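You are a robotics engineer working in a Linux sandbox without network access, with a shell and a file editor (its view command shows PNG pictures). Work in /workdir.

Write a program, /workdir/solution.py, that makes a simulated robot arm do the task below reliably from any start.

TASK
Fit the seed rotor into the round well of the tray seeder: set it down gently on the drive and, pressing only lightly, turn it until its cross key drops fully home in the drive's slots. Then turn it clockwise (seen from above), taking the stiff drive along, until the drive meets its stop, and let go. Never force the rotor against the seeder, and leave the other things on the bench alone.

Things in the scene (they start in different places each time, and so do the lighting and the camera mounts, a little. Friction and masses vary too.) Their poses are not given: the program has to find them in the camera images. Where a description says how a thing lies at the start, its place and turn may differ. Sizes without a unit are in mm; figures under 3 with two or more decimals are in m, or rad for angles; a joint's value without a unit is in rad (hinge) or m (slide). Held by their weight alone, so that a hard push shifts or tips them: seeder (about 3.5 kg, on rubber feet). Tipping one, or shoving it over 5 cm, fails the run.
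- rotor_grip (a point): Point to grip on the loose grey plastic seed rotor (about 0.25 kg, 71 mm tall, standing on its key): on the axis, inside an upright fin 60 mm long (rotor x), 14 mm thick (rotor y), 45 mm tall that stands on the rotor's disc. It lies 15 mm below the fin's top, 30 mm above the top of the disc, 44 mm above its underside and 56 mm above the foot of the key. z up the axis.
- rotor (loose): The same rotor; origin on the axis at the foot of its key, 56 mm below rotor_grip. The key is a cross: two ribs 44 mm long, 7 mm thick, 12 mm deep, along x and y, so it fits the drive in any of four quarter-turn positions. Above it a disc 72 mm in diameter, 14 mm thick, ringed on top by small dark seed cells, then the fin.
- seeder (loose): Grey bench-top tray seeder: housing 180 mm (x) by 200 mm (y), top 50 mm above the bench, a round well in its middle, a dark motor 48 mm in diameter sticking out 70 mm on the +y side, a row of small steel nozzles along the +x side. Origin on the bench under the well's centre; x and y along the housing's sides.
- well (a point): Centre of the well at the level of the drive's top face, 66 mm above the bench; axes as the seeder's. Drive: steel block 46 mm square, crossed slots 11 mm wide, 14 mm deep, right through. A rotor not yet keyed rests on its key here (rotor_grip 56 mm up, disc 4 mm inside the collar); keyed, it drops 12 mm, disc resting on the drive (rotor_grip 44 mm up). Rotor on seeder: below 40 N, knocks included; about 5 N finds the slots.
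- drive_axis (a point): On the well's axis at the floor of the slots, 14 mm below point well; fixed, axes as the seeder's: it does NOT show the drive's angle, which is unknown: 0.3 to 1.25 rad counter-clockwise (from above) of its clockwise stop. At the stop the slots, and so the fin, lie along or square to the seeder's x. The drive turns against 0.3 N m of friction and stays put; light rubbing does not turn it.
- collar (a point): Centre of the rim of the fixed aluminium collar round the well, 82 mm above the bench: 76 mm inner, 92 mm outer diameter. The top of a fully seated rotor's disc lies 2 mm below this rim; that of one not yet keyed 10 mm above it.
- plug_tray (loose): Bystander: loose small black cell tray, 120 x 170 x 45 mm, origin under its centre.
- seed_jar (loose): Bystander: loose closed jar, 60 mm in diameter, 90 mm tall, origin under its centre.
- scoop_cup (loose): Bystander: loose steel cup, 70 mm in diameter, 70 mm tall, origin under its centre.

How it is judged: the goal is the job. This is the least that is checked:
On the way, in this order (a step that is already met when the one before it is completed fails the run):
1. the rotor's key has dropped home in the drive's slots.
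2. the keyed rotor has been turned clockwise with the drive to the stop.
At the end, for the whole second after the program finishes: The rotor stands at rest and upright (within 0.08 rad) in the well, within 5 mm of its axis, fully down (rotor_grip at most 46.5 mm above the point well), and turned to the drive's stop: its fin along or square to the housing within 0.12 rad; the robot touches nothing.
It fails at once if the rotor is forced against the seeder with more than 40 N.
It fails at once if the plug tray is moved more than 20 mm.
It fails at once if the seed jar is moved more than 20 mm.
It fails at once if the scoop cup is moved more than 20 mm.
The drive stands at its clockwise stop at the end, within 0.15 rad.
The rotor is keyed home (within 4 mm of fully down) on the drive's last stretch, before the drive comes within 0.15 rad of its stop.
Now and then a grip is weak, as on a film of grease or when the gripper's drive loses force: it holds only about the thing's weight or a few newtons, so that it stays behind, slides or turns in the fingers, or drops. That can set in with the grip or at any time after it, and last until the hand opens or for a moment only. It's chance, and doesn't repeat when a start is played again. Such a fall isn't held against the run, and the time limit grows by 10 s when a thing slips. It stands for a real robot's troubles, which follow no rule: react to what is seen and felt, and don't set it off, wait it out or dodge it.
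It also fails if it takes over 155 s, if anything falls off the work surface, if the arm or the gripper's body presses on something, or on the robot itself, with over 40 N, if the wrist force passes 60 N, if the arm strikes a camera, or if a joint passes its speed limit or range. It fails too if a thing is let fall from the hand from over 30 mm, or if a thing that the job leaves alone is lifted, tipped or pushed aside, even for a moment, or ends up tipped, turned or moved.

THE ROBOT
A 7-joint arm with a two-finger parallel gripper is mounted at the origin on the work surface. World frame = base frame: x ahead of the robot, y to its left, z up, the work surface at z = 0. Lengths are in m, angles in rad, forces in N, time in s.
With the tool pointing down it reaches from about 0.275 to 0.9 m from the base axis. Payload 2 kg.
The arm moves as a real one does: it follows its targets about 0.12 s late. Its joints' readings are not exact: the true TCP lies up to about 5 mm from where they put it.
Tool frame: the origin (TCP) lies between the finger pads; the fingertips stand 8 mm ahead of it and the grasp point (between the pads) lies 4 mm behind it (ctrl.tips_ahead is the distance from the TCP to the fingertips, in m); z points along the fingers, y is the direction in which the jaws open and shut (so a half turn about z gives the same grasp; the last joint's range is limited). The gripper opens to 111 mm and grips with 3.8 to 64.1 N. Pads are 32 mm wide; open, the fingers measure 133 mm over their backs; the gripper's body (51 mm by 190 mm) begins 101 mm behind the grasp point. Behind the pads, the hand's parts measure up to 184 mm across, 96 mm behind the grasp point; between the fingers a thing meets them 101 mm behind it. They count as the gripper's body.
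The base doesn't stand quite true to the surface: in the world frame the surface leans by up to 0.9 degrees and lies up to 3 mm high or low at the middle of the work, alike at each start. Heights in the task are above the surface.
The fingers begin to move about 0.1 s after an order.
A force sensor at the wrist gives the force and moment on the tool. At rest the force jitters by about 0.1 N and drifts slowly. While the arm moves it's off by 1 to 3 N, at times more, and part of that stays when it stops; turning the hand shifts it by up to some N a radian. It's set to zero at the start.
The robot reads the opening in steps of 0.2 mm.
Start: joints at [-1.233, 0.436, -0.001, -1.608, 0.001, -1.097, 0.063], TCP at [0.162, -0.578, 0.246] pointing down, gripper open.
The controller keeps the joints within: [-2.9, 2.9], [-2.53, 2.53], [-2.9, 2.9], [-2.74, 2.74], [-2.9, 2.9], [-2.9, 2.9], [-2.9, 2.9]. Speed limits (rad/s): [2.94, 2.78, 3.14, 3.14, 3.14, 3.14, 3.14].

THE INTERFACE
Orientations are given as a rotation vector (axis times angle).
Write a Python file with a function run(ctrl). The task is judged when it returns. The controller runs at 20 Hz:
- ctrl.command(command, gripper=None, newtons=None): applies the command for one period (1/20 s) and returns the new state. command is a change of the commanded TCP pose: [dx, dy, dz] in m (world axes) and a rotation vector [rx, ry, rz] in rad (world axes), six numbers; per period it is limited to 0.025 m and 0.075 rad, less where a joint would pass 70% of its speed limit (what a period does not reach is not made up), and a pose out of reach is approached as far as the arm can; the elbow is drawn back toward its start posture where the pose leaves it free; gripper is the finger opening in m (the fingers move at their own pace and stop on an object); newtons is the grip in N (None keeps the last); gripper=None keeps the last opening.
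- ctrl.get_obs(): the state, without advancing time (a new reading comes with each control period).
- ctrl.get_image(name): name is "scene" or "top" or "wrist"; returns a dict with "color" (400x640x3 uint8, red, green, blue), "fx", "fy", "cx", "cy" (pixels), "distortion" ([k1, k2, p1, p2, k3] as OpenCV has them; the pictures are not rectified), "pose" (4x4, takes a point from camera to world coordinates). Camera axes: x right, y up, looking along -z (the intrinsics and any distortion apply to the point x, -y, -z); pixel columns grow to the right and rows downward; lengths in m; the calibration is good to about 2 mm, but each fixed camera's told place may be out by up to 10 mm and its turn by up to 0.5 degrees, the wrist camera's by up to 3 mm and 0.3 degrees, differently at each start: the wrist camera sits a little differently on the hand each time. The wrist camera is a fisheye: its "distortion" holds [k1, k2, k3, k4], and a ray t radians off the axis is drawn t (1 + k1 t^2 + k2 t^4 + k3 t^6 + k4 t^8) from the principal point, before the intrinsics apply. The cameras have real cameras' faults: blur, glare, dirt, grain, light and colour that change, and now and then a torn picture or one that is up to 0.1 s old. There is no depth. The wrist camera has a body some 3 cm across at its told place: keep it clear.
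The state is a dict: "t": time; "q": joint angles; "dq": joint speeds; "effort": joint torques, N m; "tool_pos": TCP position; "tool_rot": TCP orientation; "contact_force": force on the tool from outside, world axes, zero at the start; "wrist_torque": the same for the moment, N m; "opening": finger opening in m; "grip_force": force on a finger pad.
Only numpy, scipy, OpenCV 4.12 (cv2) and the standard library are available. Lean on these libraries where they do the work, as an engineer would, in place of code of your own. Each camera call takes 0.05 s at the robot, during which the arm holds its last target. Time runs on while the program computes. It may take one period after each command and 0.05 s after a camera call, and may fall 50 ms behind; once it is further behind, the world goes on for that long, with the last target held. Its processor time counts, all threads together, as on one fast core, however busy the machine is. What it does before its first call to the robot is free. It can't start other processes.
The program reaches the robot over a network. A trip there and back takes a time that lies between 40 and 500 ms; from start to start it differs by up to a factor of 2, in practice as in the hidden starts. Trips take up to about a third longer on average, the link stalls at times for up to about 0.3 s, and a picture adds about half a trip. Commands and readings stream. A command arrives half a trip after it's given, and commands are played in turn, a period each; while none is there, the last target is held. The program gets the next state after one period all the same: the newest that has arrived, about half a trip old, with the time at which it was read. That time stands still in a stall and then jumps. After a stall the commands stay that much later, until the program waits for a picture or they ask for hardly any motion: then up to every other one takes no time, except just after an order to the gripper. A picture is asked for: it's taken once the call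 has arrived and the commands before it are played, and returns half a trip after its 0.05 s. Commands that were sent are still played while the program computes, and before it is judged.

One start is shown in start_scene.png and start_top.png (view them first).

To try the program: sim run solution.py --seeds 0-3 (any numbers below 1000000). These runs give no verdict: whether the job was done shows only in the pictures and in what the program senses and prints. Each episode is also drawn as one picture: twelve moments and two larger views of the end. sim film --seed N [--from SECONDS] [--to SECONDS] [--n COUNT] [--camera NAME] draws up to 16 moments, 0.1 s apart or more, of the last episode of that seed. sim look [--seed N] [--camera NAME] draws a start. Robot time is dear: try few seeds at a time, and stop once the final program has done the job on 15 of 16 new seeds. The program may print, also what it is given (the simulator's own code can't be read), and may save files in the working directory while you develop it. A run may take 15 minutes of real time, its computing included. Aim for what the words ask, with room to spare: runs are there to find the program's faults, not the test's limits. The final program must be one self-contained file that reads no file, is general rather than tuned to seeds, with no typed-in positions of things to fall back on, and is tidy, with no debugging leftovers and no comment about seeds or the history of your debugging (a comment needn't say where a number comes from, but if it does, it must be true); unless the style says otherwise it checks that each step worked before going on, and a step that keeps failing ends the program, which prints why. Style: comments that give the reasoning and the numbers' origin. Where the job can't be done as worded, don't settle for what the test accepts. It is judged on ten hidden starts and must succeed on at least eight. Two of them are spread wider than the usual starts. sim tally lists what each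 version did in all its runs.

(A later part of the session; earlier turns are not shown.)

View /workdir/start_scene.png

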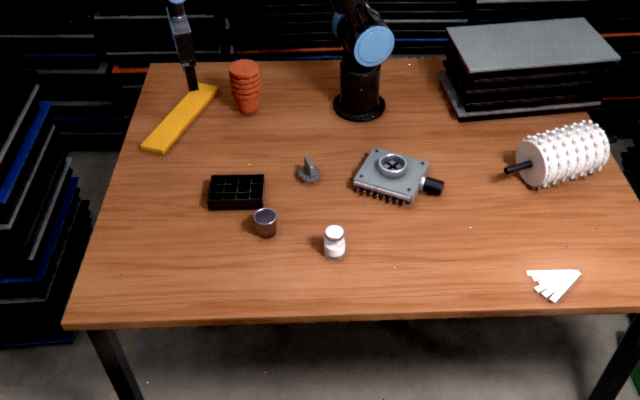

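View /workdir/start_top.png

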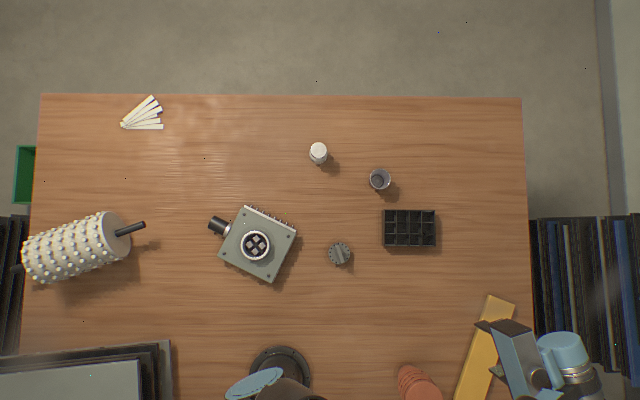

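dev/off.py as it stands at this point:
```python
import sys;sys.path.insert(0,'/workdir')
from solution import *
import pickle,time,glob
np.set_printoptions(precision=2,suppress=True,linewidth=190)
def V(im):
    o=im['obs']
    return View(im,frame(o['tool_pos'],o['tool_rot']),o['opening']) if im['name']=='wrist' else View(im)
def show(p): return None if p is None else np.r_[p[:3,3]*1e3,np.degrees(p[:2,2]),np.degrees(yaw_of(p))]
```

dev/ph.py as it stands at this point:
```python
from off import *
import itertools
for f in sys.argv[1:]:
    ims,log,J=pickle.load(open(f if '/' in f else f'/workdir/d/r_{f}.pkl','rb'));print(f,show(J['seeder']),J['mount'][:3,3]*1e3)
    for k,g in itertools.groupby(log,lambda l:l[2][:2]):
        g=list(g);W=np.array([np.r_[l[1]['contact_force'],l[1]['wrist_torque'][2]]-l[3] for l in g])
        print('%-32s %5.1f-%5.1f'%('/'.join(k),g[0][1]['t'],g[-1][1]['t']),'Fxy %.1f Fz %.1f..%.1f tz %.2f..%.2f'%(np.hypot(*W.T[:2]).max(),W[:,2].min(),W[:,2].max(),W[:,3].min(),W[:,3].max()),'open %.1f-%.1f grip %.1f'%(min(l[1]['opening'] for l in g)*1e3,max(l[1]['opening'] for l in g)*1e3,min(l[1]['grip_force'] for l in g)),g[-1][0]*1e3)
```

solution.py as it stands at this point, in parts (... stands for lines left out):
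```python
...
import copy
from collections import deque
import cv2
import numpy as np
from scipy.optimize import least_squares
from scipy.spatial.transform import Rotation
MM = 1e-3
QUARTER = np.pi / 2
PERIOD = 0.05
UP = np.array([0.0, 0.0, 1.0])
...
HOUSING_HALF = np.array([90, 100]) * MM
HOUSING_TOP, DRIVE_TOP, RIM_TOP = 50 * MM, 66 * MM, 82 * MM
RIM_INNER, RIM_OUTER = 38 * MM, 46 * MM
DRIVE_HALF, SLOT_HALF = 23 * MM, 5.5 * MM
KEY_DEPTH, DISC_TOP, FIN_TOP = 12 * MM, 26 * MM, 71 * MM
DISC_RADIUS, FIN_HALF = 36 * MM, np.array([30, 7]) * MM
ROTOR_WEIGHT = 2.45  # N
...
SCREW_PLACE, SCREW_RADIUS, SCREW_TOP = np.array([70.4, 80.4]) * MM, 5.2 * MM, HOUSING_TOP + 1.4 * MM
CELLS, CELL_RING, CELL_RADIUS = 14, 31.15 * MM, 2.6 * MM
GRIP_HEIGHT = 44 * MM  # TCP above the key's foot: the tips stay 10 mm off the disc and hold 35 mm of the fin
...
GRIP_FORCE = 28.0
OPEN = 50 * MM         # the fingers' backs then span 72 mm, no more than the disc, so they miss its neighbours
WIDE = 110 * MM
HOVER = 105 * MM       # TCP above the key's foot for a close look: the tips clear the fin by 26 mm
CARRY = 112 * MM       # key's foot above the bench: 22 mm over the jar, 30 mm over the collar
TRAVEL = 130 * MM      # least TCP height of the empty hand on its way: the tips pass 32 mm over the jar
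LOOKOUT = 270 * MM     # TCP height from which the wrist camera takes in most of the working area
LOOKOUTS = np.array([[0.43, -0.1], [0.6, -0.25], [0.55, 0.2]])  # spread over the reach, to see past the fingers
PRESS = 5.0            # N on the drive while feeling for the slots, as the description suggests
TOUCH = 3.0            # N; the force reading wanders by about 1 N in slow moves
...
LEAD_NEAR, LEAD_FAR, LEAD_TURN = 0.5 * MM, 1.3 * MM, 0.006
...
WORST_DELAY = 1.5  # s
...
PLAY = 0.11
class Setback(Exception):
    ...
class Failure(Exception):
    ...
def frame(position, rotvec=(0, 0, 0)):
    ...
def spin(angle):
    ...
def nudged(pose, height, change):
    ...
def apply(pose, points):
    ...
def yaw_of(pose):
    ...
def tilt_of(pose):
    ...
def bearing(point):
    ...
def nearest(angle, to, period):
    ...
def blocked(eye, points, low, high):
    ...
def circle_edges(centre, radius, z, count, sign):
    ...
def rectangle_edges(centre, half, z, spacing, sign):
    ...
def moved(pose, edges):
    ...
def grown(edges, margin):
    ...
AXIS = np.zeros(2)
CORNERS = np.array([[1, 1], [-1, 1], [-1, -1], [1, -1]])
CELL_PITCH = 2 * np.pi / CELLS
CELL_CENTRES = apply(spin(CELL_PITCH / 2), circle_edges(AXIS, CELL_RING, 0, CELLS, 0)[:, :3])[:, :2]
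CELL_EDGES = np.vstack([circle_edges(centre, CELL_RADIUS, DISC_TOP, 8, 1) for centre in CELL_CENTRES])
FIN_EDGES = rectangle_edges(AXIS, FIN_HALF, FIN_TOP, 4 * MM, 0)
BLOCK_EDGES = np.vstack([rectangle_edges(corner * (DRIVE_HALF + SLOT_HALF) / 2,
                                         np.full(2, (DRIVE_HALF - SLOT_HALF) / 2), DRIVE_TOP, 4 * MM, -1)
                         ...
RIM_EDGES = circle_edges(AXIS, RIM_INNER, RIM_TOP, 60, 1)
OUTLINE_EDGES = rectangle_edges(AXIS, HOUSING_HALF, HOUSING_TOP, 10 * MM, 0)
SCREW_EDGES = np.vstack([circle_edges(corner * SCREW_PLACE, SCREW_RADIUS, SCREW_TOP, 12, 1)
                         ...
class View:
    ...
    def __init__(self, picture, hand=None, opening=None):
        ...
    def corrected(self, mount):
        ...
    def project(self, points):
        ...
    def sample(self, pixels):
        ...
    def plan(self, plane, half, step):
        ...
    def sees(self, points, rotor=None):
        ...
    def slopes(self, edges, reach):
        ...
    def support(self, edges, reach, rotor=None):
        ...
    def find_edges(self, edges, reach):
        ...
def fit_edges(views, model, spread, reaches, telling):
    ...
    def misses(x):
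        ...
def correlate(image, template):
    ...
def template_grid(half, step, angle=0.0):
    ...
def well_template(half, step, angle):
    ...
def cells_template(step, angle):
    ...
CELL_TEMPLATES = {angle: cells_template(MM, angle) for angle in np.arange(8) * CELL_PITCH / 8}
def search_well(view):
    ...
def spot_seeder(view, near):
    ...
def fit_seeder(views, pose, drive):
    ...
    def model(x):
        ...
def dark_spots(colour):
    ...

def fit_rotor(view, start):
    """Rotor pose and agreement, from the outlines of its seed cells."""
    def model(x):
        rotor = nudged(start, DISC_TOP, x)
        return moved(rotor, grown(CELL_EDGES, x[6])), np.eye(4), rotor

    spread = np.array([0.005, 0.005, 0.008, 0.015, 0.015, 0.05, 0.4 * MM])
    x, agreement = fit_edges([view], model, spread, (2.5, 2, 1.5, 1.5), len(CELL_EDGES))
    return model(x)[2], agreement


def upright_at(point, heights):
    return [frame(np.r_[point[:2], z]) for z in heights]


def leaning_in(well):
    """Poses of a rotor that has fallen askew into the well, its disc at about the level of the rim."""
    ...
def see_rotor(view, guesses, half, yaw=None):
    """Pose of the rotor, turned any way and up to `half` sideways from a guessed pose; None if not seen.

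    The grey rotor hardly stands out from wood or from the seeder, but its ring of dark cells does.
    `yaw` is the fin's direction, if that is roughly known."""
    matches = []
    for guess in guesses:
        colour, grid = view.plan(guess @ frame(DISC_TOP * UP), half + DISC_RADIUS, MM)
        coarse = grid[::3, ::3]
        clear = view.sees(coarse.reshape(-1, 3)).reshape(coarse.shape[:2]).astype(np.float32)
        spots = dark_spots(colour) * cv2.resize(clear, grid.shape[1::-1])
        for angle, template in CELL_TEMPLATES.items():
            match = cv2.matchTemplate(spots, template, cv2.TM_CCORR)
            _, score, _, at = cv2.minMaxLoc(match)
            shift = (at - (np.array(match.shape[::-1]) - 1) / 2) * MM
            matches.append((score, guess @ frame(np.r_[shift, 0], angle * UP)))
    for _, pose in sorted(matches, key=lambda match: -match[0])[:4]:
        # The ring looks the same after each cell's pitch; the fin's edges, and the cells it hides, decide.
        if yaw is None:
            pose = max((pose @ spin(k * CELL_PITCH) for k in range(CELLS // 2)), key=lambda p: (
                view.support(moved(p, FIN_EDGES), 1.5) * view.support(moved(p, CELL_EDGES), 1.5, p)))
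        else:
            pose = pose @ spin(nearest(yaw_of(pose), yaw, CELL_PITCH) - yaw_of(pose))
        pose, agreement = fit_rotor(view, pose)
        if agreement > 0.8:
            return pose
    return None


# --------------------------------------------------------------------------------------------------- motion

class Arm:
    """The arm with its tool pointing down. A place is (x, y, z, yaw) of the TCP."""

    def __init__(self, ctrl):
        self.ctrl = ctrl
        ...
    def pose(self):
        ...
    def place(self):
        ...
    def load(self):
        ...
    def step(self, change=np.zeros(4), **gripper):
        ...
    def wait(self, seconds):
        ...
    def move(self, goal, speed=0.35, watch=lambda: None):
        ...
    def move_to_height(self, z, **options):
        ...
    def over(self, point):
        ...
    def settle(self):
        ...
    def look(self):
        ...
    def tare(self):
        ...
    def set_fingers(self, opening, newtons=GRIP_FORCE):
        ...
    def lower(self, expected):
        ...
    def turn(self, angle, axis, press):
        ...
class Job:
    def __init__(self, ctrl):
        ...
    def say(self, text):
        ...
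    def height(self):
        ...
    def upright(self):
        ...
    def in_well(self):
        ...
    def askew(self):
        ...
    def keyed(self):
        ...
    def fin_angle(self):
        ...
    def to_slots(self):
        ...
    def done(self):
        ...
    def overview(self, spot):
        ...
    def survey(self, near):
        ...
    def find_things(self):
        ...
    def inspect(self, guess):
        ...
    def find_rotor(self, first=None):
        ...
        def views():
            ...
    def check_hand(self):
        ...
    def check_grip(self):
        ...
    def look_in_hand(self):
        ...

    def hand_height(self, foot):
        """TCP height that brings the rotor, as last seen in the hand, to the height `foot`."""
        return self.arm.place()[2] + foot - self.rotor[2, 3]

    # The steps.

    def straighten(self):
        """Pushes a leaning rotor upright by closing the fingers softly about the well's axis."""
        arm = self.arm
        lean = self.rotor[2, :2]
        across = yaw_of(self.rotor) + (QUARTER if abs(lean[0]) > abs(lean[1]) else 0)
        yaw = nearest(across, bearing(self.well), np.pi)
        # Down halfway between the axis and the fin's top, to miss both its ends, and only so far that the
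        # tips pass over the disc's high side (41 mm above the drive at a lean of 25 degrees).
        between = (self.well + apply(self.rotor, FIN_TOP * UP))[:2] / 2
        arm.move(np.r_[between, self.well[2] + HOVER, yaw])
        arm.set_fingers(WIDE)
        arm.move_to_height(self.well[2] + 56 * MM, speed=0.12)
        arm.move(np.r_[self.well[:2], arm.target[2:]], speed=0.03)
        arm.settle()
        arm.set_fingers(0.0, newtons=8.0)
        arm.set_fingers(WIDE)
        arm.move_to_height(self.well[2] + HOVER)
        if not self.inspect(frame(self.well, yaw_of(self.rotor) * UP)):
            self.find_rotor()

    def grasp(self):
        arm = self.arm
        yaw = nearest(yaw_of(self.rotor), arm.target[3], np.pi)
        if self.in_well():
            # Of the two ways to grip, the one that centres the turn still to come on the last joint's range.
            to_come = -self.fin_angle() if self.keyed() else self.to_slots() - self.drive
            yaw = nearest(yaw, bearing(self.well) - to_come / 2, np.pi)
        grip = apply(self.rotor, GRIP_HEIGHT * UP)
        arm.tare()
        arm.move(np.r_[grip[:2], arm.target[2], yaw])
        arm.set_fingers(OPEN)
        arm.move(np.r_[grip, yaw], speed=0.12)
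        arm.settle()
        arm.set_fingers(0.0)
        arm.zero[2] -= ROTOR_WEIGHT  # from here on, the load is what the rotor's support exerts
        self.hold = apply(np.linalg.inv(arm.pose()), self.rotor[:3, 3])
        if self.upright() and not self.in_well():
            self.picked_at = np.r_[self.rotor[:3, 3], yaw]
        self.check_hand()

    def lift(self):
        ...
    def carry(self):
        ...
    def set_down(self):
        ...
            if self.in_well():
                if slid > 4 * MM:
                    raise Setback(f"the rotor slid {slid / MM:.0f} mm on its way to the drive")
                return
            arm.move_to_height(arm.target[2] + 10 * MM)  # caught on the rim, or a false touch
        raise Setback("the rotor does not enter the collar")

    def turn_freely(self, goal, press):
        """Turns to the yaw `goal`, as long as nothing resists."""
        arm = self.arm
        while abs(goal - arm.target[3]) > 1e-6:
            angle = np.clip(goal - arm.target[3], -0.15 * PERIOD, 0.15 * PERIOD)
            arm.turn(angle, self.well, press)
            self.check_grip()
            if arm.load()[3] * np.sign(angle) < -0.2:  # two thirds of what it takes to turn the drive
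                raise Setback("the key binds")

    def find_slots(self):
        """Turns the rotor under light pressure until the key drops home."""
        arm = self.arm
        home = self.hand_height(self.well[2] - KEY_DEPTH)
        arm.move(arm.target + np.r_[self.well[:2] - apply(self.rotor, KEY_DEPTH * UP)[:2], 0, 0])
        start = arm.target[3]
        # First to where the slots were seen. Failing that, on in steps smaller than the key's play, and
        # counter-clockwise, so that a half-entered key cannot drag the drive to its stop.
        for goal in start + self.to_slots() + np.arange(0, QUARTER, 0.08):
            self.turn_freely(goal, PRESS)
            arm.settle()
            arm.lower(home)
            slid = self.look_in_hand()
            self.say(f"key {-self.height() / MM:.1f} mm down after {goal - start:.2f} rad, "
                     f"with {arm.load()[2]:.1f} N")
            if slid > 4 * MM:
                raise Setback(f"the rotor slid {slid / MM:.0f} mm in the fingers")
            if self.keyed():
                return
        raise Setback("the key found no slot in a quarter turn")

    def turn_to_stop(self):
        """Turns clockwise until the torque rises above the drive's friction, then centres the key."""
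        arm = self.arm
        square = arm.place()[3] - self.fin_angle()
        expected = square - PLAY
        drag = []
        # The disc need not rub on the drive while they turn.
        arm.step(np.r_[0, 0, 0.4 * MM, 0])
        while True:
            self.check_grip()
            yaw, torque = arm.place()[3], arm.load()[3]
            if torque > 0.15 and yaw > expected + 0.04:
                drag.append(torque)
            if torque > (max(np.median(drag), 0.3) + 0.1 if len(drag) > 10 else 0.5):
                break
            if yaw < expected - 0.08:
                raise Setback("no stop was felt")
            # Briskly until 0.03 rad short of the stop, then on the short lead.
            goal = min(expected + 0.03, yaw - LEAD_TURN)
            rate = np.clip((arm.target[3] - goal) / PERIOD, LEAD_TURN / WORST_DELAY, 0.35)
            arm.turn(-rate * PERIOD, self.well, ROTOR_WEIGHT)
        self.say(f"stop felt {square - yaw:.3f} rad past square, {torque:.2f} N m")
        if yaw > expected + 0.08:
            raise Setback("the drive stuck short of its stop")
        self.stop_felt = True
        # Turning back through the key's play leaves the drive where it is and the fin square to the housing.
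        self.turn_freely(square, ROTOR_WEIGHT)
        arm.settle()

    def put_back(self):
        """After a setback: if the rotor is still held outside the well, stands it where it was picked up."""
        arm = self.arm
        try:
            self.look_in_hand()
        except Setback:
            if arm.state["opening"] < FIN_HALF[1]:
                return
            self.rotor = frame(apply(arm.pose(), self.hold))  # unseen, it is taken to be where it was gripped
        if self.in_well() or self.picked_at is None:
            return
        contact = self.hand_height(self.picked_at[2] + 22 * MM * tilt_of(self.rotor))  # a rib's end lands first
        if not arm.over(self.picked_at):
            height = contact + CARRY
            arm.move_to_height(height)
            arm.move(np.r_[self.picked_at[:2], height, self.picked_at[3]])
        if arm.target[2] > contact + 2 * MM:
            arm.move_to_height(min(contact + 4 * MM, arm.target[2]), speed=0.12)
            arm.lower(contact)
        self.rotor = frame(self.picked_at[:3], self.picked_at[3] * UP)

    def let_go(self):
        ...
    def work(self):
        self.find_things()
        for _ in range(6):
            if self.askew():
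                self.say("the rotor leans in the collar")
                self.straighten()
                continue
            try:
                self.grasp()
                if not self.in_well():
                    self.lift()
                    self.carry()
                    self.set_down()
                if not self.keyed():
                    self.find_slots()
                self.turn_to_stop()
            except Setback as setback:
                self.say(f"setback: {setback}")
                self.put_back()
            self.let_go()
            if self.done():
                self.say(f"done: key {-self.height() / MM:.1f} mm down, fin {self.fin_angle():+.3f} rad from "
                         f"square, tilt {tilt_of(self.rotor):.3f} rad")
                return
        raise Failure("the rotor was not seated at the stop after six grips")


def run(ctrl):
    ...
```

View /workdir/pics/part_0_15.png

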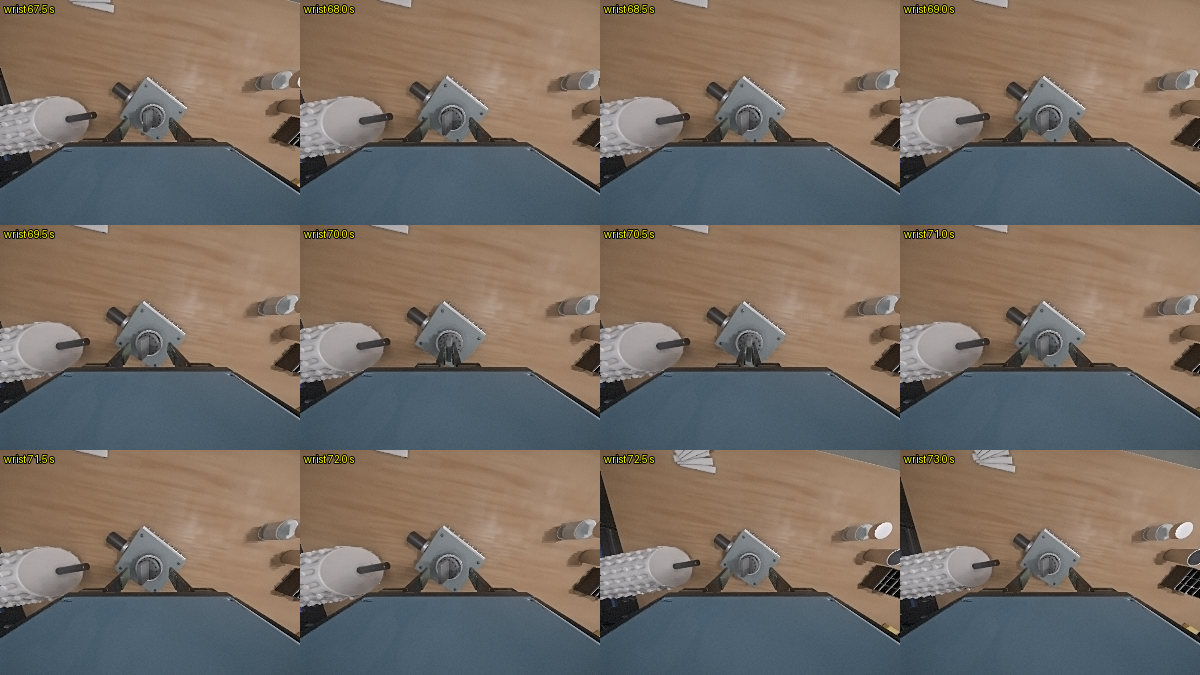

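```bash
cd /workdir; python3 - <<'E'
s=open('solution.py').read()
def rep(a,b):
    global s
    assert s.count(a)==1,(s.count(a),a); s=s.replace(a,b)
def between(a,b,new):
    global s
    i=s.index(a); j=s.index(b,i); s=s[:i]+new+s[j:]
rep("""    spread = np.array([0.005, 0.005, 0.008, 0.015, 0.015, 0.05, 0.4 * MM])
""","""    # The cells say little about tilt, so a rotor guessed upright is held near that; a lean is less sure.
    tilt = 0.015 if tilt_of(start) < 0.06 else 0.08
    spread = np.array([0.005, 0.005, 0.008, tilt, tilt, 0.05, 0.4 * MM])
""")
between("    for _, pose in sorted(matches","# --------------------------------------------------------------------------------------------------- motion",'''    fits = []
    for _, pose in sorted(matches, key=lambda match: -match[0])[:4]:
        pose, _ = fit_rotor(view, place_fin(view, pose, yaw))
        fits.append(fit_rotor(view, place_fin(view, pose, yaw)))
        if fits[-1][1] > 0.95:
            break
    # In trials the rotor gave agreements near 1 and other things at most 0.5.
    pose, agreement = max(fits, key=lambda fit: fit[1])
    return pose if agreement > 0.8 else None


''')
rep("def upright_at(",'''def place_fin(view, pose, yaw):
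    """The ring of cells looks the same after each pitch: `yaw`, or else the fin's look, picks among them."""
    turns = [pose @ spin(k * CELL_PITCH) for k in range(CELLS)]
    if yaw is not None:
        return max(turns, key=lambda turn: np.cos(yaw_of(turn) - yaw))
    return max(turns[:CELLS // 2], key=lambda turn: (view.support(moved(turn, FIN_EDGES), 1.5)
                                                     * view.support(moved(turn, CELL_EDGES), 1.5, turn)))


def upright_at(''')
between("    def straighten(self):","    def grasp(self):",'''    def lift_out(self):
        """Takes a leaning rotor out of the collar. Closing softly about the well's axis rights it, more or less."""
        arm = self.arm
        yaw = nearest(yaw_of(self.rotor), bearing(self.well), np.pi)
        # The tips stay above the disc's high side, which is 41 mm over the drive at a lean of 25 degrees.
        depth = 56 * MM
        arm.tare()
        arm.move(np.r_[self.well + HOVER * UP, yaw])
        arm.set_fingers(WIDE)
        arm.move_to_height(self.well[2] + depth, speed=0.12)
        arm.settle()
        arm.set_fingers(0.0, newtons=8.0)
        arm.zero[2] -= ROTOR_WEIGHT
        self.hold = depth * UP
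        arm.move_to_height(arm.target[2] + 20 * MM, speed=0.03)
        arm.step(newtons=GRIP_FORCE)

''')
rep("""            if self.askew():
                self.say("the rotor leans in the collar")
                self.straighten()
                continue
            try:
                self.grasp()
""","""            try:
                if self.askew():
                    self.lift_out()
                    raise Setback("the rotor leaned in the collar")
                self.grasp()
""")
rep("min(contact + 4 * MM, arm.target[2]), speed=0.12)","min(contact + 8 * MM, arm.target[2]), speed=0.12)")
open('solution.py','w').write(s)
E
cd dev; cat > t8.py <<'E'
from off import *
for f in (96146146,60735598,69235605):
    ims,log,J=pickle.load(open(f'/workdir/d/r_{f}.pkl','rb'));w=J['well'];print(f)
    for im in ims[9:]:
        v=V(im).corrected(J['mount']);t=time.process_time()
        p=see_rotor(v,upright_at(w,w[2]+np.array([-12,-6,0])*MM)+leaning_in(w),.02)
        print('%.1f'%im['obs']['t'],None if p is None else (show(p)-np.r_[w*1e3,0,0,0],round(fit_rotor(v,p)[1],2)),'hand %.0f z %.0f'%(np.degrees(yaw_of(v.hand)),v.hand[2,3]*1e3),round(time.process_time()-t,2))
E
python3 t8.py
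```

```text
96146146
40.4 (array([   2.23,   -1.96,    3.58,   -6.75,   19.1 , -147.4 ]), np.float64(0.84)) hand 24 z 270 0.51
43.9 (array([   1.01,   -4.86,    0.89,   -6.12,   23.6 , -170.78]), np.float64(0.88)) hand 57 z 173 0.41
45.9 (array([   1.  ,   -4.75,    0.82,   -6.19,   23.3 , -170.77]), np.float64(0.88)) hand 57 z 173 0.42
48.0 (array([   0.93,   -4.89,    0.76,   -6.05,   23.49, -170.8 ]), np.float64(0.88)) hand 57 z 173 0.42
52.5 None hand -13 z 270 0.41
56.8 None hand -23 z 270 0.36
61.8 (array([ 0.82, -5.06,  0.31, -5.8 , 23.24,  9.3 ]), np.float64(0.94)) hand 20 z 270 0.43
65.4 (array([ 0.9 , -4.69,  0.52, -6.05, 23.13,  9.36]), np.float64(0.87)) hand 10 z 173 0.51
73.8 (array([ 0.79, -4.74,  0.21, -5.97, 23.35,  9.95]), np.float64(0.9)) hand 9 z 171 0.57
82.2 (array([ 1.01, -4.76,  0.54, -6.3 , 23.31, 10.82]), np.float64(0.9)) hand 10 z 171 0.65
90.4 (array([ 1.19, -4.83,  0.98, -6.38, 23.43, 11.57]), np.float64(0.9)) hand 11 z 171 0.51
99.0 (array([ 1.26, -4.85,  1.03, -6.44, 23.56, 11.69]), np.float64(0.9)) hand 11 z 171 0.42
107.3 (array([ 0.9 , -4.78,  0.99, -5.92, 23.47, 11.68]), np.float64(0.9)) hand 11 z 171 0.43
60735598
37.8 (array([  2.87,  -4.71,  -0.03, -12.5 ,  21.13,  26.26]), np.float64(0.95)) hand 7 z 270 0.39
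41.5 (array([  2.41,  -4.87,   0.15, -12.33,  21.79,  26.21]), np.float64(0.98)) hand 26 z 172 0.32
50.0 (array([  2.13,  -4.55,  -0.27, -12.05,  21.15,  25.73]), np.float64(0.95)) hand 26 z 174 0.33
58.1 (array([  2.42,  -4.6 ,   0.28, -12.36,  21.34,  25.52]), np.float64(0.95)) hand 26 z 174 0.33
66.4 (array([ -0.26,   1.17, -12.4 ,  -0.7 ,   0.02,  27.72]), np.float64(1.0)) hand 25 z 174 0.33
84.3 (array([  0.17,   0.5 , -12.6 ,  -0.33,   0.08, 171.89]), np.float64(0.98)) hand -9 z 162 0.33
69235605
39.9 (array([ 0.51,  2.83, -2.67, -9.56, -8.36, 64.52]), np.float64(1.0)) hand 12 z 270 0.34
43.9 (array([  0.91,   2.54,  -1.56, -10.02,  -7.97,  64.74]), np.float64(0.98)) hand 90 z 160 0.33
55.8 (array([  2.49,   1.37,  -1.93, -13.11,  -5.35,  61.21]), np.float64(0.96)) hand -116 z 173 0.36
66.6 (array([ -1.13,  -1.41, -12.24,  -0.51,   0.16,  56.37]), np.float64(1.0)) hand 35 z 173 0.32
69.6 (array([ -1.09,  -1.49, -11.94,  -0.56,   0.2 ,  56.43]), np.float64(1.0)) hand 56 z 161 0.32
87.1 (array([ -1.33,  -0.36, -12.41,  -0.8 ,   0.37,  21.14]), np.float64(0.99)) hand 20 z 161 0.32
```

```bash
cd /workdir; mk(){ (cat solution.py dev/rec.py; echo "FAULTS=$2"; cat dev/fault.py) > dev/$1.py; }
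mk fc "[('set_down','look_in_hand',16,'drop',8)]"; mk fd "[]"; (echo DIST=.03; cat dev/near.py) >> dev/fd.py
sim run dev/fd.py --seeds 15; sim run dev/fc.py --seeds 14; cd dev; python3 -c "
import off,solution
from off import *
best=[];f0=solution.fit_rotor
def f(v,s):
    r=f0(v,s);best.append(r[1]);return r
solution.fit_rotor=f
for n in (64564465,59031072):
    ims,log,J=pickle.load(open(f'/workdir/d/r_{n}.pkl','rb'))
    for i in (-4,-3,-2,-1):
        v=V(ims[i]).corrected(J['mount']);w=J['well'];b=J['seeder'][2,3];best.clear()
        for g,h in((upright_at(v.pose[:3,3],[b]),np.array([.3,.4])),(upright_at(w,[b+.05,b+.066]),.13),(leaning_in(w),.02)): see_rotor(v,g,h)
        print('false max',max(best))
"
```

```text
seed 15: ran (112.99 s, 1.76 s of it while the program computed)
  peaks (forces smoothed over 0.04 s; joint_speed as a share of its limit): {'wrist_N': 10.35, 'joint_speed': 0.35}
  printed:
      17.3 s  well at [519. 228.  67.] mm, drive 0.70 rad from its stop, fit 0.98
      22.3 s  rotor at [ 547. -233.    3.] mm, tilt 0.01 rad
    INJECT ('carry', 'move', 1, 'drop', 8) 31.8833
      34.3 s  setback: the fingers stand at 0.4 mm instead of on the fin
      44.5 s  rotor at [520. 223.  67.] mm, tilt 0.44 rad
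      49.9 s  setback: the rotor leaned in the collar
      85.7 s  set down 0.6 mm above the drive with 9.3 N
      98.3 s  key 11.3 mm down after 0.24 rad, with 8.8 N
     105.4 s  stop felt 0.107 rad past square, 0.42 N m
     111.1 s  done: key 11.5 mm down, fin +0.001 rad from square, tilt 0.012 rad
    d/r_96146146.pkl
seed 15 drawn, picture: /workdir/pics/film_23_15.png
1 run
seed 14: ran (107.9 s, 1.88 s of it while the program computed)
  peaks (forces smoothed over 0.04 s; joint_speed as a share of its limit): {'wrist_N': 11.63, 'joint_speed': 0.44}
  printed:
      16.7 s  well at [671. 140.  68.] mm, drive 0.64 rad from its stop, fit 0.99
      21.6 s  rotor at [ 453. -271.    1.] mm, tilt 0.01 rad
    INJECT ('set_down', 'look_in_hand', 16, 'drop', 8) 31.9167
      33.7 s  setback: the fingers stand at 0.4 mm instead of on the fin
      44.0 s  rotor at [673. 145.  68.] mm, tilt 0.44 rad
      49.0 s  setback: the rotor leaned in the collar
      81.4 s  set down 0.4 mm above the drive with 8.9 N
      93.6 s  key 11.6 mm down after 0.24 rad, with 8.8 N
     100.5 s  stop felt 0.109 rad past square, 0.41 N m
     106.1 s  done: key 12.3 mm down, fin +0.005 rad from square, tilt 0.014 rad
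    d/r_69235605.pkl
seed 14 drawn, picture: /workdir/pics/film_24_14.png
1 run
false max 0.5921052631578947
false max 0.7258064516129032
false max 0.4464285714285714
false max 0.5106382978723404
false max 0.4927536231884058
false max 0.6
false max 0.3333333333333333
false max 0.40816326530612246
```

```bash
cd /workdir/dev; python3 -c "
from off import *
for n in (96146146,69235605,75323179):
  ims,log,J=pickle.load(open(f'/workdir/d/r_{n}.pkl','rb'))
  for ph in (['set_down','lower'],['find_slots','turn_freely'],['find_slots','turn_back'],['find_slots','settle'],['turn_to_stop','turn'],['put_back','lower']):
    print(ph,np.round([l[1]['contact_force'][2]-l[3][2] for l in log if l[2][:2]==ph][::3][-40:]).astype(int))
"; python3 ph.py 96146146 | sed -n 16,40p; cd ..; sed -n '/^# ---* motion/,$p' solution.py
```

```text
['set_down', 'lower'] [ 0  0  0 -1  0  0  0  1  0  0  0  1  0  0  0  0  0  0  0  0  0  0  0  0  0  0  0  0  0  0  0  2  1  4]
['find_slots', 'turn_freely'] [ 9  9  9  9  9 14 13 12 11 10  9]
['find_slots', 'turn_back'] []
['find_slots', 'settle'] [8 0 0 0 0 0 0]
['turn_to_stop', 'turn'] [-2 -3 -4 -4 -3 -3 -3 -2 -2 -2 -2 -2 -1  7  5  4  4  5  4  5  4  5  4  4  4  4  3  3  3  3  2  2  2  2  1  1  1  0  0  0]
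['put_back', 'lower'] [ 0 -1 -1 -1  0  0  0  0  0 -1  0  0  0  0 -1 -1  0  0 -1 -1 -1 -1  0  0  0 -1  0 -1 -1 -1 -1 -1 -1 -1 -1  0  0  0  2  5]
['set_down', 'lower'] [0 0 0 0 0 0 0 0 0 0 0 0 0 0 0 0 0 0 0 0 0 0 0 0 0 0 0 0 0 1 1 1 1 2 6]
['find_slots', 'turn_freely'] [ 9  9  9  9  9 10 13 12 11 10 10]
['find_slots', 'turn_back'] []
['find_slots', 'settle'] [8 5 0 0 0 0 0]
['turn_to_stop', 'turn'] [ 2  1 -1  0  0  0  0  0  0  1  1  1  1  1  7  5  2  1  1  0  0 -1 -2 -3 -3 -3 -4 -4 -3 -4 -3 -3 -2 -2 -1  0  1  1  2  3]
['put_back', 'lower'] [ 0 -1  0 -1 -1  5]
['set_down', 'lower'] [0 0 0 0 1 0 0 0 0 0 0 0 0 1 0 1 0 0 0 0 1 1 0 0 1 1 1 0 0 0 0 0 0 0 0 0 0 1 1 4]
['find_slots', 'turn_freely'] []
['find_slots', 'turn_back'] [3 4 3 3 3 5 7 4 3 3 1]
['find_slots', 'settle'] [0 1 0 1 0 0 1 0]
['turn_to_stop', 'turn'] [2 2 2 2 2 2 2 2 2 4 6 0 0 0 0 0 0 0 0 0 0 0 1 1 1 2 2 3 3 4 4 5 5 5 5 5 6 5 6 5]
['put_back', 'lower'] []
let_go/set_fingers                36.0- 37.3 Fxy 0.6 Fz 2.6..3.0 tz -0.01..0.01 open 0.4-49.9 grip 0.0 [519.05 228.48 156.66  -2.13]
let_go/move_to_height             37.3- 37.8 Fxy 0.6 Fz 2.5..3.0 tz -0.00..0.01 open 49.9-49.9 grip 0.0 [519.05 228.48 217.66  -2.13]
let_go/_near                      37.9- 37.9 Fxy 0.4 Fz 2.8..2.8 tz -0.00..-0.00 open 49.9-49.9 grip 0.0 [519.05 228.48 217.66  -2.13]
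let_go/find_rotor                 38.0- 44.5 Fxy 1.0 Fz 0.9..4.2 tz -0.02..0.02 open 49.9-110.0 grip 0.0 [520.58 226.84 173.93 592.62]
lift_out/move                     45.0- 45.5 Fxy 0.3 Fz -0.2..0.2 tz -0.01..0.01 open 110.0-110.0 grip 0.0 [519.05 228.48 171.66 188.5 ]
lift_out/set_fingers              45.5- 45.8 Fxy 0.5 Fz -0.2..0.2 tz -0.00..0.02 open 110.0-110.0 grip 0.0 [519.05 228.48 171.66 188.5 ]
lift_out/move_to_height           45.8- 46.4 Fxy 0.7 Fz -0.2..0.7 tz -0.03..0.00 open 110.0-110.0 grip 0.0 [519.05 228.48 122.66 188.5 ]
lift_out/settle                   46.4- 47.5 Fxy 0.5 Fz -0.4..0.7 tz -0.01..0.01 open 110.0-110.0 grip 0.0 [519.05 228.48 122.66 188.5 ]
lift_out/set_fingers              47.5- 48.8 Fxy 5.2 Fz -0.1..7.2 tz -0.06..0.04 open 15.3-110.0 grip 0.0 [519.05 228.48 122.66 188.5 ]
lift_out/move_to_height           48.9- 49.8 Fxy 4.2 Fz 1.4..8.8 tz 0.02..0.04 open 14.7-15.3 grip 7.5 [519.05 228.48 142.66 188.5 ]
lift_out/_near                    49.9- 49.9 Fxy 0.7 Fz -1.3..-1.3 tz 0.03..0.03 open 13.9-13.9 grip 8.0 [519.05 228.48 142.66 188.5 ]
put_back/look_in_hand             49.9- 52.1 Fxy 0.6 Fz -1.2..-0.4 tz -0.01..0.01 open 13.9-13.9 grip 8.0 [519.05 228.48 142.66 188.5 ]
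put_back/move_to_height           52.1- 52.5 Fxy 0.5 Fz -0.9..-0.7 tz -0.01..0.01 open 13.9-13.9 grip 28.0 [519.05 228.48 170.03 188.5 ]
put_back/move                     52.5- 54.6 Fxy 2.0 Fz -1.9..0.7 tz -0.01..0.01 open 13.9-13.9 grip 28.0 [ 546.65 -232.65  170.03  275.38]
put_back/move_to_height           54.6- 56.0 Fxy 1.9 Fz -1.3..0.2 tz -0.01..0.00 open 13.9-13.9 grip 28.0 [ 546.65 -232.65   66.03  275.38]
put_back/lower                    56.0- 62.1 Fxy 0.9 Fz -1.0..5.2 tz -0.02..0.01 open 13.9-13.9 grip 28.0 [ 546.65 -232.65   58.8   275.38]
let_go/set_fingers                62.1- 63.1 Fxy 2.0 Fz 2.7..9.7 tz -0.04..0.00 open 13.9-49.9 grip 0.0 [ 546.65 -232.65   58.8   275.38]
let_go/move_to_height             63.2- 63.7 Fxy 0.6 Fz 2.6..2.9 tz -0.02..-0.01 open 49.9-49.9 grip 0.0 [ 546.65 -232.65  119.8   275.38]
let_go/_near                      63.7- 63.7 Fxy 0.6 Fz 2.8..2.8 tz -0.01..-0.01 open 49.9-49.9 grip 0.0 [ 546.65 -232.65  119.8   275.38]
let_go/inspect                    63.8- 65.9 Fxy 1.1 Fz 1.5..4.3 tz -0.01..0.00 open 49.9-110.0 grip 0.0 [ 546.65 -232.65  107.99  275.38]
grasp/move                        65.9- 66.1 Fxy 0.3 Fz -0.2..0.0 tz -0.01..0.01 open 110.0-110.0 grip 0.0 [ 546.03 -232.36  107.97  286.6 ]
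grasp/set_fingers                 66.1- 67.2 Fxy 0.5 Fz -0.5..0.1 tz -0.01..0.01 open 49.9-110.0 grip 0.0 [ 546.03 -232.36  107.97  286.6 ]
grasp/move                        67.3- 68.1 Fxy 0.4 Fz -0.5..0.3 tz -0.01..0.01 open 49.9-49.9 grip 0.0 [ 546.03 -232.36   47.11  286.6 ]
grasp/settle                      68.1- 69.2 Fxy 0.5 Fz -1.0..0.9 tz -0.01..0.01 open 49.9-49.9 grip 0.0 [ 546.03 -232.36   47.11  286.6 ]
grasp/set_fingers                 69.3- 70.3 Fxy 1.0 Fz -0.3..2.0 tz -0.01..0.01 open 13.9-49.9 grip 0.0 [ 546.03 -232.36   47.11  286.6 ]
# --------------------------------------------------------------------------------------------------- motion

class Arm:
    """The arm with its tool pointing down. A place is (x, y, z, yaw) of the TCP."""

    def __init__(self, ctrl):
        self.ctrl = ctrl
        self.state = ctrl.get_obs()
        self.target = self.place()
        self.wrenches = deque([np.zeros(4)], maxlen=3)
        self.zero = np.zeros(4)
        self.mount = np.eye(4)

    def pose(self):
        return frame(self.state["tool_pos"], self.state["tool_rot"])

    def place(self):
        position = self.state["tool_pos"]
        return np.r_[position, nearest(yaw_of(self.pose()), bearing(position), 2 * np.pi)]

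    def load(self):
        """Force on the tool and moment about the vertical, over the last readings, less the zero."""
        return np.mean(self.wrenches, axis=0) - self.zero

    def step(self, change=np.zeros(4), **gripper):
        self.state = self.ctrl.command(np.r_[change[:3], 0, 0, change[3]], **gripper)
        self.target = self.target + change
        self.wrenches.append(np.r_[self.state["contact_force"], self.state["wrist_torque"][2]])

    def wait(self, seconds):
        for _ in range(round(seconds / PERIOD)):
            self.step()

    def move(self, goal, speed=0.35, watch=lambda: None):
        """Straight move with a cosine profile, at up to `speed`, 1.3 rad/s and about 1 m/s^2."""
        change = goal - self.target
        distance = np.linalg.norm(change[:3])
        seconds = max(QUARTER * distance / speed, QUARTER * abs(change[3]) / 1.3, np.sqrt(5 * distance), 0.2)
        for share in np.diff((1 - np.cos(np.linspace(0, np.pi, int(seconds / PERIOD) + 2))) / 2):
            self.step(share * change)
            watch()

    def move_to_height(self, z, **options):
        self.move(np.r_[self.target[:2], z, self.target[3]], **options)

    def over(self, point):
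        return np.linalg.norm(self.target[:2] - point[:2]) < 20 * MM

    def settle(self):
        """Waits until the readings show the arm near its target, then for the last millimetres to die away."""
        for _ in range(40):
            miss = self.place() - self.target
            if np.linalg.norm(miss[:3]) < 3 * MM and abs(miss[3]) < 0.03:
                break
            self.step()
        self.wait(0.5)

    def look(self):
        """A wrist picture at rest. It is taken after all commands are played, so the readings are fresh too."""
        self.settle()
        picture = self.ctrl.get_image("wrist")
        self.wait(0.15)
        return View(picture, self.pose(), self.state["opening"]).corrected(self.mount)

    def tare(self):
        """Call after a look, free of contact: cancels the sensor's drift and the arm's small tracking offset."""
        self.zero = np.mean(self.wrenches, axis=0)
        self.target = self.place()

    def set_fingers(self, opening, newtons=GRIP_FORCE):
        """Opens or closes the hand and waits until the fingers have arrived or hold something."""
        self.step(gripper=opening, newtons=newtons)
        for _ in range(50):
            self.step()
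            closing = opening < self.state["opening"] - 2 * MM
            if abs(self.state["opening"] - opening) < 2 * MM or (closing and self.state["grip_force"] > 1):
                break
        self.wait(0.2)

    def lower(self, expected):
        """Goes down until contact, expected at TCP height `expected`, or to 3 mm below. True on contact."""
        while self.load()[2] < TOUCH:
            z = self.place()[2]
            if z < expected - 3 * MM:
                return False
            lead = LEAD_FAR if z > expected + 2 * MM else LEAD_NEAR
            speed = np.clip((self.target[2] - (z - lead)) / PERIOD, lead / WORST_DELAY, 6 * MM)
            self.step(np.r_[0, 0, -speed * PERIOD, 0])
        self.step(np.r_[0, 0, max(self.place()[2] - self.target[2], 0), 0])  # takes back the lead
        return True

    def turn(self, angle, axis, press):
        """One period of turning about the vertical through `axis`, yielding to forces and pressing lightly.

        The gain, 0.03 mm/s per N, keeps the loop stable at 20 N/mm with a second's delay."""
        error = self.load()[:3] - press * UP
        error[:2] -= np.clip(error[:2], -2, 2)  # sideways, up to 2 N may be the sensor's own error
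        radius = self.target[:3] - axis
        self.step(np.r_[apply(spin(angle), radius) - radius + 0.03 * MM * PERIOD * error, angle])


# ------------------------------------------------------------------------------------------------- the job

class Job:
    def __init__(self, ctrl):
        self.ctrl, self.arm = ctrl, Arm(ctrl)
        self.seeder = None    # pose, origin on the bench
        self.well = None      # centre of the drive's top face
        self.drive = None     # slots' angle, counter-clockwise of the stop
        self.rotor = None     # pose when last seen
        self.hold = None      # rotor's foot in the hand's frame when gripped
        self.picked_at = None
        self.stop_felt = False

    def say(self, text):
        print(f"{self.arm.state['t']:6.1f} s  {text}")

    # What the last look at the rotor says about the job.

    def height(self):
        """Key's foot above the drive's top face."""
        return self.rotor[2, 3] - self.well[2]

    def upright(self):
        return tilt_of(self.rotor) < 0.06  # the bench leans by up to 0.016 rad, and the eye errs by as much

    def in_well(self):
        offset = np.linalg.norm(self.rotor[:2, 3] - self.well[:2])
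        return offset < 5 * MM and self.height() < 3 * MM and self.upright()

    def askew(self):
        """Fallen into the collar, but leaning or caught on the rim."""
        disc = apply(self.rotor, DISC_TOP * UP)
        return np.linalg.norm(disc[:2] - self.well[:2]) < 20 * MM and not self.in_well()

    def keyed(self):
        return self.in_well() and self.height() < -KEY_DEPTH + 2.5 * MM  # heights by eye scatter by 1 mm

    def fin_angle(self):
        """Counter-clockwise of square. Keyed, it lies between -PLAY and 1.25 + PLAY; 0.62 is the middle."""
        return nearest(yaw_of(self.rotor) - yaw_of(self.seeder), 0.62, QUARTER)

    def to_slots(self):
        """The shortest turn that lines the key up with the slots."""
        return nearest(self.drive - self.fin_angle(), 0, QUARTER)

    def done(self):
        return self.stop_felt and self.keyed() and abs(self.fin_angle()) < 0.06

    # Finding things.

    def overview(self, spot):
        self.arm.move_to_height(max(self.arm.target[2], LOOKOUT - 0.05))
        self.arm.move(np.r_[spot[:2], LOOKOUT, bearing(spot)])
        return self.arm.look()

    def survey(self, near):
        """Measures the seeder and the camera's mount from three pictures. False if that does not work."""
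        # The first is from higher up and 0.13 m back: its parallax against the second gives the height.
        yaw = bearing(near) + 0.8
        self.arm.move(np.r_[near[:2] - 0.13 * np.array([np.cos(yaw), np.sin(yaw)]), 0.18, yaw])
        views = [self.arm.look()]
        rough = spot_seeder(views[0], near)
        if rough is None:
            return False
        for turn in (0.0, -1.6):
            self.arm.move(np.r_[rough[0][:2, 3], 0.13, yaw + turn])
            views.append(self.arm.look())
        self.seeder, drive, mount, agreement = fit_seeder(views, *rough)
        self.well = apply(self.seeder, DRIVE_TOP * UP)
        self.drive = nearest(drive, 0.775, QUARTER)  # the middle of its stated range
        self.say(f"well at {np.round(self.well / MM)} mm, drive {self.drive:.2f} rad from its stop, "
                 f"fit {agreement:.2f}")
        if agreement < 0.6 or not 0.2 < self.drive < 1.35:
            return False
        self.arm.mount = self.arm.mount @ mount
        return True

    def find_things(self):
        top = View(self.ctrl.get_image("top"))
        first = self.overview(LOOKOUTS[0])
        if not any(self.survey(search_well(view)) for view in (top, first, top)):
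            raise Failure("the seeder was not found")
        self.find_rotor(first.corrected(self.arm.mount))

    def inspect(self, guess):
        """Hovers over a guessed rotor pose, ready to grip the fin, and measures it. False if it is not there."""
        arm = self.arm
        for _ in range(3):
            foot = guess[:3, 3]
            # Of the two ways to grip, the one nearer the hand's present turn, within the last joint's range.
            yaw = nearest(yaw_of(guess), bearing(foot) + np.clip(arm.target[3] - bearing(foot), -0.7, 0.7), np.pi)
            if not arm.over(foot):
                arm.move(np.r_[foot[:2], max(foot[2] + HOVER, TRAVEL), yaw])
            arm.move(np.r_[foot[:2], foot[2] + HOVER, yaw])
            view = arm.look()
            guesses = upright_at(foot, foot[2] + np.array([-12, -6, 0, 6, 12]) * MM)
            if arm.over(self.well):
                guesses += leaning_in(self.well)
            seen = see_rotor(view, guesses, 20 * MM)
            if seen is not None:
                self.rotor = guess = seen
                # Two looks must agree about the fin, as a wrong choice would be a whole cell's pitch off.
                if abs(nearest(yaw_of(seen) - yaw, 0, np.pi)) < CELL_PITCH / 2 or self.askew():
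                    return True
        return False

    def find_rotor(self, first=None):
        """Searches the bench, the seeder's top and the well from one lookout after another."""
        def views():
            if first is not None:
                yield first
            yield from map(self.overview, [self.arm.target, *LOOKOUTS])

        bench, wide = self.seeder[2, 3], np.array([0.3, 0.4])
        for view in views():
            below = view.pose[:3, 3]
            for guesses, half in ((upright_at(below, [bench]), wide),
                                  (upright_at(self.well, [bench + HOUSING_TOP, bench + DRIVE_TOP]), 0.13),
                                  (leaning_in(self.well), 20 * MM)):
                guess = see_rotor(view, guesses, half)
                if guess is not None and self.inspect(guess):
                    self.say(f"rotor at {np.round(self.rotor[:3, 3] / MM)} mm, tilt {tilt_of(self.rotor):.2f} rad")
                    return
        raise Failure("the rotor was not found; if it fell, it may lie on its side or upside down")

    def check_hand(self):
        """Raises a setback if the fingers are empty, or are being prised open by the fin."""
        opening = self.arm.state["opening"]
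        if abs(opening - 2 * FIN_HALF[1]) > 3 * MM:
            raise Setback(f"the fingers stand at {opening / MM:.1f} mm instead of on the fin")

    def check_grip(self):
        """For when the rotor can be let go on the spot: a grip that has lost its force is not worth keeping."""
        self.check_hand()
        if self.arm.state["grip_force"] < 0.4 * GRIP_FORCE:
            raise Setback(f"the grip has fallen to {self.arm.state['grip_force']:.1f} N")

    def look_in_hand(self):
        """Measures the rotor between the fingers; returns how far it has slid since it was gripped."""
        for _ in range(2):
            view = self.arm.look()
            self.check_hand()
            foot = apply(view.hand, self.hold)
            for slides, half in (([0], 4 * MM), (np.arange(-36, 13, 4) * MM, 10 * MM)):
                seen = see_rotor(view, upright_at(foot, foot[2] + np.array(slides)), half, yaw_of(view.hand))
                if seen is not None:
                    self.rotor = seen
                    return np.linalg.norm(self.rotor[:3, 3] - foot)
        raise Setback("the rotor is not to be seen in the hand")

    def hand_height(self, foot):
        """TCP height that brings the rotor, as last seen in the hand, to the height `foot`."""
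        return self.arm.place()[2] + foot - self.rotor[2, 3]

    # The steps.

    def lift_out(self):
        """Takes a leaning rotor out of the collar. Closing softly about the well's axis rights it, more or less."""
        arm = self.arm
        yaw = nearest(yaw_of(self.rotor), bearing(self.well), np.pi)
        # The tips stay above the disc's high side, which is 41 mm over the drive at a lean of 25 degrees.
        depth = 56 * MM
        arm.tare()
        arm.move(np.r_[self.well + HOVER * UP, yaw])
        arm.set_fingers(WIDE)
        arm.move_to_height(self.well[2] + depth, speed=0.12)
        arm.settle()
        arm.set_fingers(0.0, newtons=8.0)
        arm.zero[2] -= ROTOR_WEIGHT
        self.hold = depth * UP
        arm.move_to_height(arm.target[2] + 20 * MM, speed=0.03)
        arm.step(newtons=GRIP_FORCE)

    def grasp(self):
        arm = self.arm
        yaw = nearest(yaw_of(self.rotor), arm.target[3], np.pi)
        if self.in_well():
            # Of the two ways to grip, the one that centres the turn still to come on the last joint's range.
            to_come = -self.fin_angle() if self.keyed() else self.to_slots() - self.drive
            yaw = nearest(yaw, bearing(self.well) - to_come / 2, np.pi)
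        grip = apply(self.rotor, GRIP_HEIGHT * UP)
        arm.tare()
        arm.move(np.r_[grip[:2], arm.target[2], yaw])
        arm.set_fingers(OPEN)
        arm.move(np.r_[grip, yaw], speed=0.12)
        arm.settle()
        arm.set_fingers(0.0)
        arm.zero[2] -= ROTOR_WEIGHT  # from here on, the load is what the rotor's support exerts
        self.hold = apply(np.linalg.inv(arm.pose()), self.rotor[:3, 3])
        if self.upright() and not self.in_well():
            self.picked_at = np.r_[self.rotor[:3, 3], yaw]
        self.check_hand()

    def lift(self):
        """A short lift first: a rotor that stays behind or slides has not far to fall."""
        self.arm.move_to_height(self.arm.target[2] + 12 * MM)
        slid = self.look_in_hand()
        self.check_grip()
        if slid > 4 * MM or not self.upright():
            raise Setback(f"the rotor slid {slid / MM:.0f} mm on lifting, tilt {tilt_of(self.rotor):.2f} rad")

    def carry(self):
        arm = self.arm
        # The slots are put where the whole turn is centred on the last joint's range. The key arrives
        # 0.25 rad clockwise of them, well beyond its play, so it lands on the drive's top face.
        slots = nearest(yaw_of(self.seeder) + self.drive, bearing(self.well) + self.drive / 2, QUARTER)
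        height = self.seeder[2, 3] + CARRY + GRIP_HEIGHT
        arm.move_to_height(max(height, arm.target[2]), watch=self.check_hand)
        arm.move(np.r_[self.well[:2], height, slots - 0.25], watch=self.check_hand)

    def set_down(self):
        """Centres the rotor over the well and lowers it on to the drive."""
        arm = self.arm
        for _ in range(2):
            self.look_in_hand()
            if not self.upright():
                raise Setback("the rotor has turned in the fingers")
            arm.tare()
            contact = self.hand_height(self.well[2])
            disc = apply(self.rotor, KEY_DEPTH * UP)
            arm.move(arm.target + np.r_[self.well[:2] - disc[:2], 0, 0])
            # Quickly until the disc is 4 mm above the rim, which it enters 4 mm before the key lands.
            arm.move_to_height(contact + 8 * MM, speed=0.06, watch=self.check_hand)
            arm.lower(contact)
            slid = self.look_in_hand()
            self.say(f"set down {self.height() / MM:.1f} mm above the drive with {arm.load()[2]:.1f} N")
            if self.in_well():
                if slid > 4 * MM:
                    raise Setback(f"the rotor slid {slid / MM:.0f} mm on its way to the drive")
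                return
            arm.move_to_height(arm.target[2] + 10 * MM)  # caught on the rim, or a false touch
        raise Setback("the rotor does not enter the collar")

    def turn_freely(self, goal, press):
        """Turns to the yaw `goal`, as long as nothing resists."""
        arm = self.arm
        while abs(goal - arm.target[3]) > 1e-6:
            angle = np.clip(goal - arm.target[3], -0.15 * PERIOD, 0.15 * PERIOD)
            arm.turn(angle, self.well, press)
            self.check_grip()
            if arm.load()[3] * np.sign(angle) < -0.2:  # two thirds of what it takes to turn the drive
                raise Setback("the key binds")

    def find_slots(self):
        """Turns the rotor under light pressure until the key drops home."""
        arm = self.arm
        home = self.hand_height(self.well[2] - KEY_DEPTH)
        arm.move(arm.target + np.r_[self.well[:2] - apply(self.rotor, KEY_DEPTH * UP)[:2], 0, 0])
        start = arm.target[3]
        # First to where the slots were seen. Failing that, on in steps smaller than the key's play, and
        # counter-clockwise, so that a half-entered key cannot drag the drive to its stop.
        for goal in start + self.to_slots() + np.arange(0, QUARTER, 0.08):
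            self.turn_freely(goal, PRESS)
            arm.settle()
            arm.lower(home)
            slid = self.look_in_hand()
            self.say(f"key {-self.height() / MM:.1f} mm down after {goal - start:.2f} rad, "
                     f"with {arm.load()[2]:.1f} N")
            if slid > 4 * MM:
                raise Setback(f"the rotor slid {slid / MM:.0f} mm in the fingers")
            if self.keyed():
                return
        raise Setback("the key found no slot in a quarter turn")

    def turn_to_stop(self):
        """Turns clockwise until the torque rises above the drive's friction, then centres the key."""
        arm = self.arm
        square = arm.place()[3] - self.fin_angle()
        expected = square - PLAY
        drag = []
        # The disc need not rub on the drive while they turn.
        arm.step(np.r_[0, 0, 0.4 * MM, 0])
        while True:
            self.check_grip()
            yaw, torque = arm.place()[3], arm.load()[3]
            if torque > 0.15 and yaw > expected + 0.04:
                drag.append(torque)
            if torque > (max(np.median(drag), 0.3) + 0.1 if len(drag) > 10 else 0.5):
                break
            if yaw < expected - 0.08:
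                raise Setback("no stop was felt")
            # Briskly until 0.03 rad short of the stop, then on the short lead.
            goal = min(expected + 0.03, yaw - LEAD_TURN)
            rate = np.clip((arm.target[3] - goal) / PERIOD, LEAD_TURN / WORST_DELAY, 0.35)
            arm.turn(-rate * PERIOD, self.well, ROTOR_WEIGHT)
        self.say(f"stop felt {square - yaw:.3f} rad past square, {torque:.2f} N m")
        if yaw > expected + 0.08:
            raise Setback("the drive stuck short of its stop")
        self.stop_felt = True
        # Turning back through the key's play leaves the drive where it is and the fin square to the housing.
        self.turn_freely(square, ROTOR_WEIGHT)
        arm.settle()

    def put_back(self):
        """After a setback: if the rotor is still held outside the well, stands it where it was picked up."""
        arm = self.arm
        try:
            self.look_in_hand()
        except Setback:
            if arm.state["opening"] < FIN_HALF[1]:
                return
            self.rotor = frame(apply(arm.pose(), self.hold))  # unseen, it is taken to be where it was gripped
        if self.in_well() or self.picked_at is None:
            return
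        contact = self.hand_height(self.picked_at[2] + 22 * MM * tilt_of(self.rotor))  # a rib's end lands first
        if not arm.over(self.picked_at):
            height = contact + CARRY
            arm.move_to_height(height)
            arm.move(np.r_[self.picked_at[:2], height, self.picked_at[3]])
        if arm.target[2] > contact + 2 * MM:
            arm.move_to_height(min(contact + 8 * MM, arm.target[2]), speed=0.12)
            arm.lower(contact)
        self.rotor = frame(self.picked_at[:3], self.picked_at[3] * UP)

    def let_go(self):
        """Opens the hand, backs off, and sees where the rotor is now."""
        arm = self.arm
        empty = arm.state["opening"] < FIN_HALF[1]
        arm.set_fingers(OPEN)
        arm.move_to_height(arm.target[2] + HOVER - GRIP_HEIGHT)
        arm.step(gripper=WIDE)  # out of the camera's way
        if empty or not self.inspect(frame(self.rotor[:3, 3], arm.target[3] * UP)):
            self.find_rotor()

    def work(self):
        self.find_things()
        for _ in range(6):
            try:
                if self.askew():
                    self.lift_out()
                    raise Setback("the rotor leaned in the collar")
                self.grasp()
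                if not self.in_well():
                    self.lift()
                    self.carry()
                    self.set_down()
                if not self.keyed():
                    self.find_slots()
                self.turn_to_stop()
            except Setback as setback:
                self.say(f"setback: {setback}")
                self.put_back()
            self.let_go()
            if self.done():
                self.say(f"done: key {-self.height() / MM:.1f} mm down, fin {self.fin_angle():+.3f} rad from "
                         f"square, tilt {tilt_of(self.rotor):.3f} rad")
                return
        raise Failure("the rotor was not seated at the stop after six grips")


def run(ctrl):
    job = Job(ctrl)
    try:
        job.work()
    except Failure as failure:
        job.say(f"giving up: {failure}")
```

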